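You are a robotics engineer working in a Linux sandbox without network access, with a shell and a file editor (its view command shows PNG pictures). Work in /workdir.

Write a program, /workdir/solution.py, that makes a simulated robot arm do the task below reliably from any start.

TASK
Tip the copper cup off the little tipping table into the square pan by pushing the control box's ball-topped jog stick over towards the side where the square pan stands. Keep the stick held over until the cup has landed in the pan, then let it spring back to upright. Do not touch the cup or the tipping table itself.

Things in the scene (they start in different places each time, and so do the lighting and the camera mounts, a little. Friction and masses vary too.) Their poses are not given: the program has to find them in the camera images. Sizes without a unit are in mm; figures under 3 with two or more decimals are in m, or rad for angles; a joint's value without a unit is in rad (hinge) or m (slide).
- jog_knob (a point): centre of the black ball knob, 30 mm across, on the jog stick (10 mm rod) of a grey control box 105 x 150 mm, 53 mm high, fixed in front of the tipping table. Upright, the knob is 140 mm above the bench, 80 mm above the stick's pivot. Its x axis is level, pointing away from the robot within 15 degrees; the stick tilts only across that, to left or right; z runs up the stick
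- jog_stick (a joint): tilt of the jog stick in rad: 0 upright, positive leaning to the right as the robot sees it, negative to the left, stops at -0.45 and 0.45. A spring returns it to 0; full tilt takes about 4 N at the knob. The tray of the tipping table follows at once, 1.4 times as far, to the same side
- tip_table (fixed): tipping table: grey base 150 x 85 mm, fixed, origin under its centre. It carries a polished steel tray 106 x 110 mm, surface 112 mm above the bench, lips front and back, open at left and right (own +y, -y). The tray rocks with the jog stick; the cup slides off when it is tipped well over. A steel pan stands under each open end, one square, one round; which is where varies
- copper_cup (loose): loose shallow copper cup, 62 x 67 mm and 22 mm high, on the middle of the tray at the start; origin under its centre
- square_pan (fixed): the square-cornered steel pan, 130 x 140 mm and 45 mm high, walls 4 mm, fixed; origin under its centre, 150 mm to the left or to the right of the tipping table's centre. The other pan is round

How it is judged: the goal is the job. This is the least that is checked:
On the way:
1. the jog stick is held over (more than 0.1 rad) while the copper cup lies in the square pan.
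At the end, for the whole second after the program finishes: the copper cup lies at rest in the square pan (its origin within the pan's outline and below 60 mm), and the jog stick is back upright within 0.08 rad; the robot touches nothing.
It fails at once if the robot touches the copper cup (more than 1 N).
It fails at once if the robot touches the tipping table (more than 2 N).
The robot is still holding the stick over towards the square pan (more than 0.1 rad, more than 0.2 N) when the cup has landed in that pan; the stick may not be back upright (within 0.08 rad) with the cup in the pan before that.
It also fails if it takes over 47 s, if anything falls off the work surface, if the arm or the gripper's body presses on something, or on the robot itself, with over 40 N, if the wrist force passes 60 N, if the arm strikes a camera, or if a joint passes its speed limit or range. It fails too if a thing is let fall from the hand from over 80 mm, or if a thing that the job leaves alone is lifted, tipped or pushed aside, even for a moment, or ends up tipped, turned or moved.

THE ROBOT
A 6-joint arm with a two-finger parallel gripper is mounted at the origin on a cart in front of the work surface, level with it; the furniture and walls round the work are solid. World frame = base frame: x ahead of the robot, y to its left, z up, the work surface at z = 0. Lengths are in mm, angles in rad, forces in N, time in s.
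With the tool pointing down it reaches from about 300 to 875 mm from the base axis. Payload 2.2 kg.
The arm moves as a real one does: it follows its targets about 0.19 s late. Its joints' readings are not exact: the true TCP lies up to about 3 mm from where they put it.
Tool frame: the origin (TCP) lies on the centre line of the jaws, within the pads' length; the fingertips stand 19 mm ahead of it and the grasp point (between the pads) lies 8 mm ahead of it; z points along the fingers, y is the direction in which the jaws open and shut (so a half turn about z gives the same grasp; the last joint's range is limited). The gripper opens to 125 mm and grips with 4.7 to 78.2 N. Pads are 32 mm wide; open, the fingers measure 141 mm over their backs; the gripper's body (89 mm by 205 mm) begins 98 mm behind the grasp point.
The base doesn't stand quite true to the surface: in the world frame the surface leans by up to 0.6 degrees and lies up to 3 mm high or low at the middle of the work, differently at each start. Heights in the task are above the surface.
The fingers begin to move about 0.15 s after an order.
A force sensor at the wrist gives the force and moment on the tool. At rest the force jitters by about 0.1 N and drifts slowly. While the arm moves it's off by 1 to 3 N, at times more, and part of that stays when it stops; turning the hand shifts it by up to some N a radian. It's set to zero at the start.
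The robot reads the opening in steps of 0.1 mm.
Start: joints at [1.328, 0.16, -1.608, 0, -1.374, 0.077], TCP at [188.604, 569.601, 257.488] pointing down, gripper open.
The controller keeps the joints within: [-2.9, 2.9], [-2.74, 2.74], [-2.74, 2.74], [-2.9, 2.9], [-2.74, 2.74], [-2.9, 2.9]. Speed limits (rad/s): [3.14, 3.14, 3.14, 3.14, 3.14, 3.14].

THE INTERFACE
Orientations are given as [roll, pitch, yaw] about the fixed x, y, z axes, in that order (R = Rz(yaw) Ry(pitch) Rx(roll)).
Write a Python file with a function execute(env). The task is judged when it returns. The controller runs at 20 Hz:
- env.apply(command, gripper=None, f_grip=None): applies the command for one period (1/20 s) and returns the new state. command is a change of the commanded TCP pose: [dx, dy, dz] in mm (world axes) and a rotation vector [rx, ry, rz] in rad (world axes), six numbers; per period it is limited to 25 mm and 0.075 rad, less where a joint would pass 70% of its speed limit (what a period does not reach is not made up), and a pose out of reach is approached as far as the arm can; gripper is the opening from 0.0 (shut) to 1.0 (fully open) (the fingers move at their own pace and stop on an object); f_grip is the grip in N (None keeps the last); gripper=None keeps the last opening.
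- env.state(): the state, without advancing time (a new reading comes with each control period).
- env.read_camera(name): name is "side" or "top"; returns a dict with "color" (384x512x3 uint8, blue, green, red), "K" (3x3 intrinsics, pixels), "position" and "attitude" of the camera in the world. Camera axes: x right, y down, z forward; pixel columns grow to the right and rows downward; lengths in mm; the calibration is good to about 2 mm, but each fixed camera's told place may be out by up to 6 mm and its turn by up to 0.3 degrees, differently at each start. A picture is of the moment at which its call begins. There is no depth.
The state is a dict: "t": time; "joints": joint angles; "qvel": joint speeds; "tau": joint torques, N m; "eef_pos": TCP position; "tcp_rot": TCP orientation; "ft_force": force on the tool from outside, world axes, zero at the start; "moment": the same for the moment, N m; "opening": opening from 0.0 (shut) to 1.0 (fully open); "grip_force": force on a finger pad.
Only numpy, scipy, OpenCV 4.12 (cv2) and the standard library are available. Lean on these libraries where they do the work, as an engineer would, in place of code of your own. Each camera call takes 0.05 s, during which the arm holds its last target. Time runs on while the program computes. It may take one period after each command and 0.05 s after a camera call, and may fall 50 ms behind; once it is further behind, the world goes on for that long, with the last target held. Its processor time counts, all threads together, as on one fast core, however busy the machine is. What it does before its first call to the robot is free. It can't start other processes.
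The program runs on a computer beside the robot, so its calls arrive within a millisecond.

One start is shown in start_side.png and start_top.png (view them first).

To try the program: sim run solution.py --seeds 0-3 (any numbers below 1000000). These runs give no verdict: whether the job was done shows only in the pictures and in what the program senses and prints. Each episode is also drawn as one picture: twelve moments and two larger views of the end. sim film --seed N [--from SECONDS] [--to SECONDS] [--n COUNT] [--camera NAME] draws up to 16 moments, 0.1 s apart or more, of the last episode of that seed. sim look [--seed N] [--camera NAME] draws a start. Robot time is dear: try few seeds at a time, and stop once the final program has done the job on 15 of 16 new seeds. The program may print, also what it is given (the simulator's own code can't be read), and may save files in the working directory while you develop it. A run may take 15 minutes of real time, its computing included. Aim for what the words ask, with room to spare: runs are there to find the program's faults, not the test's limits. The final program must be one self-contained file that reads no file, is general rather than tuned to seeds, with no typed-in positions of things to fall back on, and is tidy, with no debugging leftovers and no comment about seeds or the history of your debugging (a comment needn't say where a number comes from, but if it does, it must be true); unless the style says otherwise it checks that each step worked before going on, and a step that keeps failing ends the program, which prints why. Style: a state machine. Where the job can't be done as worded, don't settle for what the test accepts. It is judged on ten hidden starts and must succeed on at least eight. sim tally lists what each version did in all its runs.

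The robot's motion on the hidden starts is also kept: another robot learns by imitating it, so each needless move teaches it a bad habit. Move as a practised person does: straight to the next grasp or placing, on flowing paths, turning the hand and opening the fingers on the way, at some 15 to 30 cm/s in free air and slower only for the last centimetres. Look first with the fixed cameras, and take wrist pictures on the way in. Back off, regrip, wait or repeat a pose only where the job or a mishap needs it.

View /workdir/start_side.png

View /workdir/start_top.png

```bash
cd /workdir; ls -la; sim --help; sim look --help; sim run --help
```

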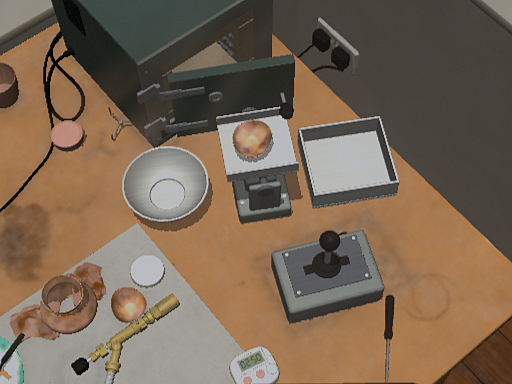

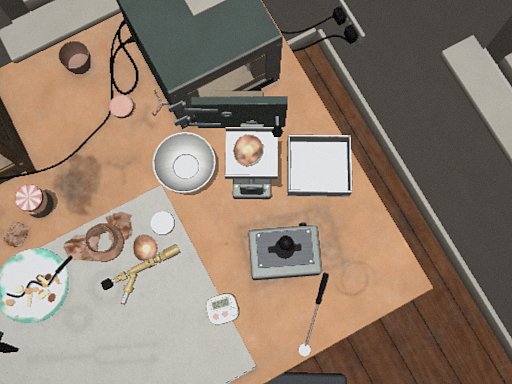

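```text
total 644
drwxr-xr-x  3 agent agent   4096 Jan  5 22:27 .
drwxr-xr-x 23 root  root    4096 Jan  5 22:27 ..
drwxr-xr-x  2 agent agent   4096 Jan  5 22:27 pics
-rw-r--r--  1 agent agent 287238 Jan  1  1970 start_side.png
-rw-r--r--  1 agent agent 352440 Jan  1  1970 start_top.png
usage: sim [-h] {run,look,film,tally} ...

positional arguments:
  {run,look,film,tally}

options:
  -h, --help            show this help message and exit
usage: sim look [-h] [--seed SEED] [--camera CAMERA]

options:
  -h, --help       show this help message and exit
  --seed SEED
  --camera CAMERA
usage: sim run [-h] [--seeds SEEDS] [--film] program

positional arguments:
  program

options:
  -h, --help     show this help message and exit
  --seeds SEEDS
  --film
```

```bash
cd /workdir; for s in 0 1 2; do sim look --seed $s; done; sim look --seed 3 --camera top; ls -la pics; python3 -c "import cv2,scipy,matplotlib;print(1)"; nproc; sim tally
```

```text
picture: /workdir/pics/look_1.png
picture: /workdir/pics/look_2.png
picture: /workdir/pics/look_3.png
picture: /workdir/pics/look_4.png
total 1208
drwxr-xr-x 2 agent agent   4096 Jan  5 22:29 .
drwxr-xr-x 3 agent agent   4096 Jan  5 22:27 ..
-rw-r--r-- 1 agent agent 286642 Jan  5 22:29 look_1.png
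-rw-r--r-- 1 agent agent 293724 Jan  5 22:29 look_2.png
-rw-r--r-- 1 agent agent 291604 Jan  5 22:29 look_3.png
-rw-r--r-- 1 agent agent 352197 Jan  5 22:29 look_4.png
4
no runs yet
Traceback (most recent call last):
  File "<string>", line 1, in <module>
    import cv2,scipy,matplotlib;print(1)
    ^^^^^^^^^^^^^^^^^^^^^^^^^^^
ModuleNotFoundError: No module named 'matplotlib'
```

```bash
cd /workdir; mkdir -p data; cat > capture.py <<'E'
import numpy as np, pickle, hashlib, time
def execute(env):
    d={n:env.read_camera(n) for n in ("side","top")}
    d["state"]=env.state()
    h=hashlib.md5(np.asarray(d["top"]["position"]).tobytes()).hexdigest()[:6]
    pickle.dump(d,open(f"data/{h}.pkl","wb"))
    print("saved",h)
    for n in ("side","top"): print(n,np.round(d[n]["K"],1).tolist(),np.round(d[n]["position"],1),np.round(d[n]["attitude"],3))
    print(d["state"])
E
sim run capture.py --seeds 0-5; ls data pics
```

```text
seed 0: ran (1.4 s)
  peaks (forces smoothed over 0.04 s; joint_speed as a share of its limit): {'wrist_N': 0.8, 'joint_speed': 0.0}
  printed:
    saved c7a955
    side [[866.6, 0.0, 263.6], [0.0, 866.6, 192.9], [0.0, 0.0, 1.0]] [ -86.   230.9 1255.1] [-2.626  0.016 -1.806]
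    top [[646.2, 0.0, 254.1], [0.0, 646.2, 194.8], [0.0, 0.0, 1.0]] [ 303.5  120.8 1396. ] [-2.936  0.005 -1.575]
    {'t': 0.1, 'joints': array([ 1.3276465 ,  0.16664133, -1.61817576,  0.00241145, -1.37385583,
            0.07670127]), 'qvel': array([ 0.00230007, -0.00627497,  0.0093891 , -0.00053296,  0.00232978,
            0.00102154]), 'tau': array([-2.83149053e-02, -4.00149548e+01,  2.98767062e+01, -1.80898445e+00,
           -1.32268017e-01,  4.27436612e-03]), 'eef_pos': array([186.40340394, 564.27699453, 247.95268062]), 'tcp_rot': array([-3.14055177,  0.01721119,  1.25046214]), 'ft_force': array([ 0.020044  , -0.40952996, -0.63848594]), 'moment': array([-0.03301372, -0.00839227, -0.00767328]), 'grip_force': 0.0, 'opening': 0.9999840051183622}
seed 1: ran (1.4 s)
  peaks (forces smoothed over 0.04 s; joint_speed as a share of its limit): {'wrist_N': 0.15, 'joint_speed': 0.0}
  printed:
    saved 876700
    side [[866.6, 0.0, 263.6], [0.0, 866.6, 192.9], [0.0, 0.0, 1.0]] [ -58.   243.6 1279.8] [-2.654  0.    -1.823]
    top [[646.2, 0.0, 254.1], [0.0, 646.2, 194.8], [0.0, 0.0, 1.0]] [ 314.5  118.7 1390.7] [-2.968 -0.004 -1.59 ]
    {'t': 0.1, 'joints': array([ 1.32775292,  0.1664977 , -1.60782822,  0.00246266, -1.37405979,
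            0.07669097]), 'qvel': array([ 6.17366649e-04, -3.95085579e-05, -1.91501188e-04,  1.01436736e-03,
            7.17751775e-04, -4.38090427e-04]), 'tau': array([-3.47833674e-01, -3.98941392e+01,  3.39155980e+01, -1.89034768e+00,
            2.32348969e-02,  5.15348114e-03]), 'eef_pos': array([187.52326413, 569.1339134 , 253.49998958]), 'tcp_rot': array([-3.13970836,  0.00695845,  1.25057892]), 'ft_force': array([ 0.31716542, -0.05043976,  0.0200167 ]), 'moment': array([ 0.00484864, -0.00756132, -0.00563322]), 'grip_force': 0.0, 'opening': 0.9999840051183622}
seed 2: ran (1.4 s)
  peaks (forces smoothed over 0.04 s; joint_speed as a share of its limit): {'wrist_N': 0.84, 'joint_speed': 0.0}
  printed:
    saved 091968
    side [[866.6, 0.0, 263.6], [0.0, 866.6, 192.9], [0.0, 0.0, 1.0]] [ -65.8  229.  1269. ] [-2.627  0.022 -1.769]
    top [[646.2, 0.0, 254.1], [0.0, 646.2, 194.8], [0.0, 0.0, 1.0]] [ 286.8  100.5 1416.5] [-2.939  0.016 -1.6  ]
    {'t': 0.1, 'joints': array([ 1.32762519,  0.16665029, -1.61816582,  0.00238139, -1.37384942,
            0.07670689]), 'qvel': array([ 0.00106842, -0.00527577,  0.00850692, -0.00196056,  0.00117824,
           -0.00029906]), 'tau': array([ 7.42488044e-02, -4.00989144e+01,  2.98605472e+01, -1.79374895e+00,
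           -1.36783434e-01,  8.76321108e-03]), 'eef_pos': array([186.42779778, 564.27700161, 247.9543432 ]), 'tcp_rot': array([-3.1405806 ,  0.01720156,  1.25044108]), 'ft_force': array([ 0.18236231, -0.23347153, -1.10214898]), 'moment': array([-0.01842547, -0.01733401, -0.00026352]), 'grip_force': 0.0, 'opening': 0.9999840051183622}
seed 3: ran (1.4 s)
  peaks (forces smoothed over 0.04 s; joint_speed as a share of its limit): {'wrist_N': 0.15, 'joint_speed': 0.0}
  printed:
    saved ac6305
    side [[866.6, 0.0, 263.6], [0.0, 866.6, 192.9], [0.0, 0.0, 1.0]] [ -99.1  231.8 1258.1] [-2.616 -0.014 -1.717]
    top [[646.2, 0.0, 254.1], [0.0, 646.2, 194.8], [0.0, 0.0, 1.0]] [ 290.5  105.9 1407.5] [-2.943  0.008 -1.583]
    {'t': 0.1, 'joints': array([ 1.32755736,  0.16011173, -1.60784435,  0.0023191 , -1.37370282,
            0.07670645]), 'qvel': array([ 1.41108494e-03, -6.67317521e-04, -1.32068081e-06,  1.60885728e-03,
           -1.00601185e-05,  5.05659052e-04]), 'tau': array([ 3.92514404e-01, -4.42967899e+01,  3.39165789e+01, -1.76922130e+00,
           -8.34145469e-03, -8.36793415e-03]), 'eef_pos': array([187.8459694 , 569.72994228, 257.31750677]), 'tcp_rot': array([-3.13933028e+00,  2.40832347e-04,  1.25039697e+00]), 'ft_force': array([ 0.00630849, -0.10226301, -0.06542055]), 'moment': array([ 0.00749974, -0.01741442, -0.01403141]), 'grip_force': 0.0, 'opening': 0.9999840051183622}
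seed 4: ran (1.4 s)
  peaks (forces smoothed over 0.04 s; joint_speed as a share of its limit): {'wrist_N': 0.17, 'joint_speed': 0.0}
  printed:
    saved eaa3a0
    side [[866.6, 0.0, 263.6], [0.0, 866.6, 192.9], [0.0, 0.0, 1.0]] [ -72.1  246.4 1281.8] [-2.625 -0.014 -1.779]
    top [[646.2, 0.0, 254.1], [0.0, 646.2, 194.8], [0.0, 0.0, 1.0]] [ 313.4  118.6 1389.8] [-2.939  0.004 -1.644]
    {'t': 0.1, 'joints': array([ 1.3277295 ,  0.16011156, -1.60784525,  0.00249605, -1.37406212,
            0.07671231]), 'qvel': array([ 0.00180291, -0.00056083,  0.00019953,  0.0002631 ,  0.00120591,
           -0.00053662]), 'tau': array([-2.48173788e-01, -4.39210943e+01,  3.40012291e+01, -1.88844278e+00,
            1.14741101e-02, -3.26225662e-03]), 'eef_pos': array([187.65175223, 569.64489076, 257.30658553]), 'tcp_rot': array([-3.13918487e+00,  6.13203873e-04,  1.25052951e+00]), 'ft_force': array([ 0.11665642, -0.07938235,  0.13649263]), 'moment': array([ 0.0023786 , -0.02715473,  0.0002925 ]), 'grip_force': 0.0, 'opening': 0.9999840051183622}
seed 5: ran (1.4 s)
  peaks (forces smoothed over 0.04 s; joint_speed as a share of its limit): {'wrist_N': 0.17, 'joint_speed': 0.0}
  printed:
    saved d125e7
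    side [[866.6, 0.0, 263.6], [0.0, 866.6, 192.9], [0.0, 0.0, 1.0]] [ -57.4  221.9 1260.9] [-2.651  0.021 -1.763]
    top [[646.2, 0.0, 254.1], [0.0, 646.2, 194.8], [0.0, 0.0, 1.0]] [ 279.9  104.1 1414.5] [-2.929  0.012 -1.608]
    {'t': 0.1, 'joints': array([ 1.32766019,  0.16012053, -1.60784759,  0.002424  , -1.37368016,
            0.07670775]), 'qvel': array([ 9.75662071e-04, -6.94914735e-04,  2.09849909e-04,  4.22674992e-04,
            7.78598316e-04, -5.47576062e-05]), 'tau': array([-4.88582879e-03, -4.44367726e+01,  3.38893308e+01, -1.85325608e+00,
           -2.95393795e-02, -5.07150796e-04]), 'eef_pos': array([187.75117678, 569.76332945, 257.30424125]), 'tcp_rot': array([-3.13922692e+00,  2.38187733e-04,  1.25047793e+00]), 'ft_force': array([ 0.2764564 , -0.05250347, -0.21626362]), 'moment': array([-0.01283001, -0.02487023,  0.01395467]), 'grip_force': 0.0, 'opening': 0.9999840051183622}
6 run
data:
091968.pkl
876700.pkl
ac6305.pkl
c7a955.pkl
d125e7.pkl
eaa3a0.pkl

pics:
look_1.png
look_2.png
look_3.png
look_4.png
```

```bash
cd /workdir; i=0; for h in c7a955 876700 091968 ac6305 eaa3a0 d125e7; do mv data/$h.pkl data/s$i.pkl; i=$((i+1)); done
python3 -c "
import pickle,cv2,numpy as np
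D=[pickle.load(open(f'data/s{i}.pkl','rb')) for i in range(6)]
for n in ('side','top'):
    cv2.imwrite(f'pics/m_{n}.png',np.vstack([np.hstack([d[n]['color'] for d in D[k:k+3]]) for k in (0,3)]))
"
```

View /workdir/pics/m_side.png

View /workdir/pics/m_top.png

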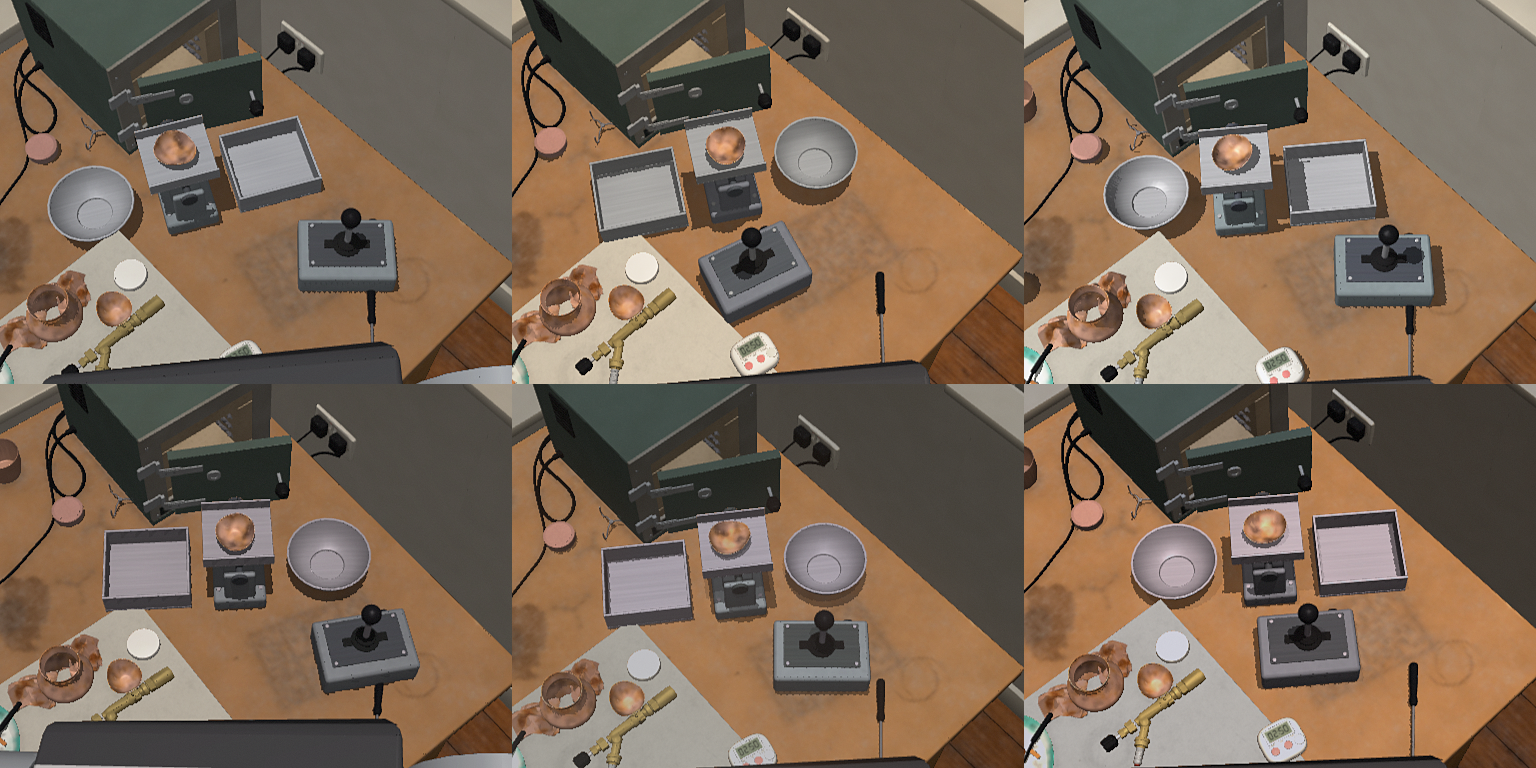

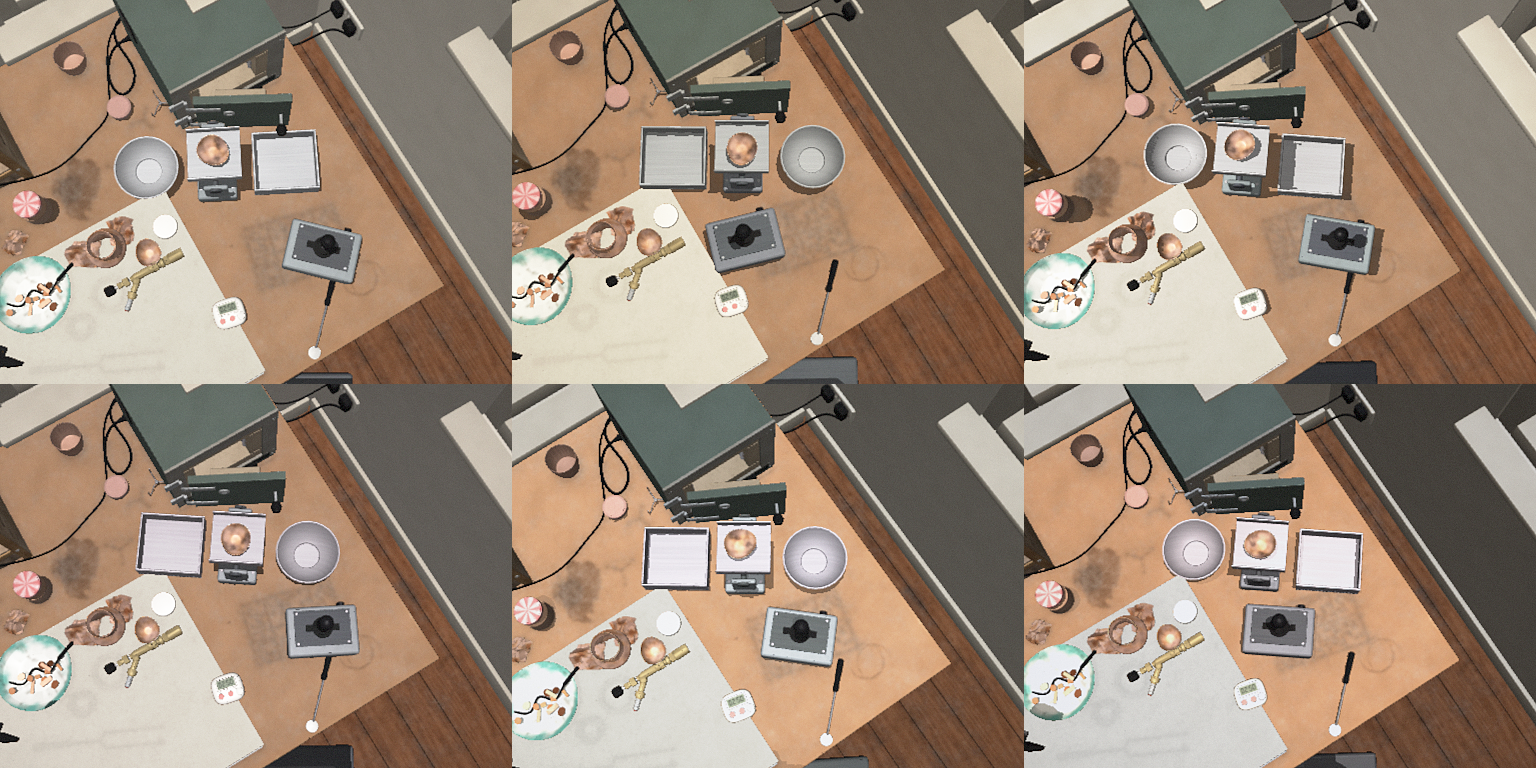

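```bash
cd /workdir; cat > viz.py <<'E'
import pickle,cv2,numpy as np
from scipy.spatial.transform import Rotation as R
def proj(c,P):
    q=(P-c['position'])@R.from_euler('xyz',c['attitude']).as_matrix()@np.array(c['K']).T
    return q[...,:2]/q[...,2:]
def ortho(c,z,x0,x1,y0,y1,s):
    X,Y=np.meshgrid(np.arange(x1,x0,-s),np.arange(y1,y0,-s),indexing='ij')
    uv=proj(c,np.dstack([X,Y,X*0+z])).astype('f4')
    return cv2.remap(c['color'],uv[...,0],uv[...,1],cv2.INTER_CUBIC)
if __name__=="__main__":
    D=[pickle.load(open(f'data/s{i}.pkl','rb')) for i in (0,1,2)]
    cv2.imwrite('pics/o.png',np.vstack([np.hstack([ortho(d[n],50,300,800,-180,450,1) for d in D]) for n in('side','top')]))
E
python3 viz.py; python3 -c "
import pickle,cv2,numpy as np
o=[]
for i,a,b in [(0,(348,245),(322,250)),(2,(360,260),(315,243)),(4,(310,260),(288,250))]:
    d=pickle.load(open(f'data/s{i}.pkl','rb'))
    o.append(np.vstack([cv2.resize(d[n]['color'][p[1]-50:p[1]+50,p[0]-55:p[0]+55],None,fx=5,fy=5,interpolation=0) for n,p in (('side',a),('top',b))]))
cv2.imwrite('pics/z.png',np.hstack(o))"
```

View /workdir/pics/o.png

View /workdir/pics/z.png

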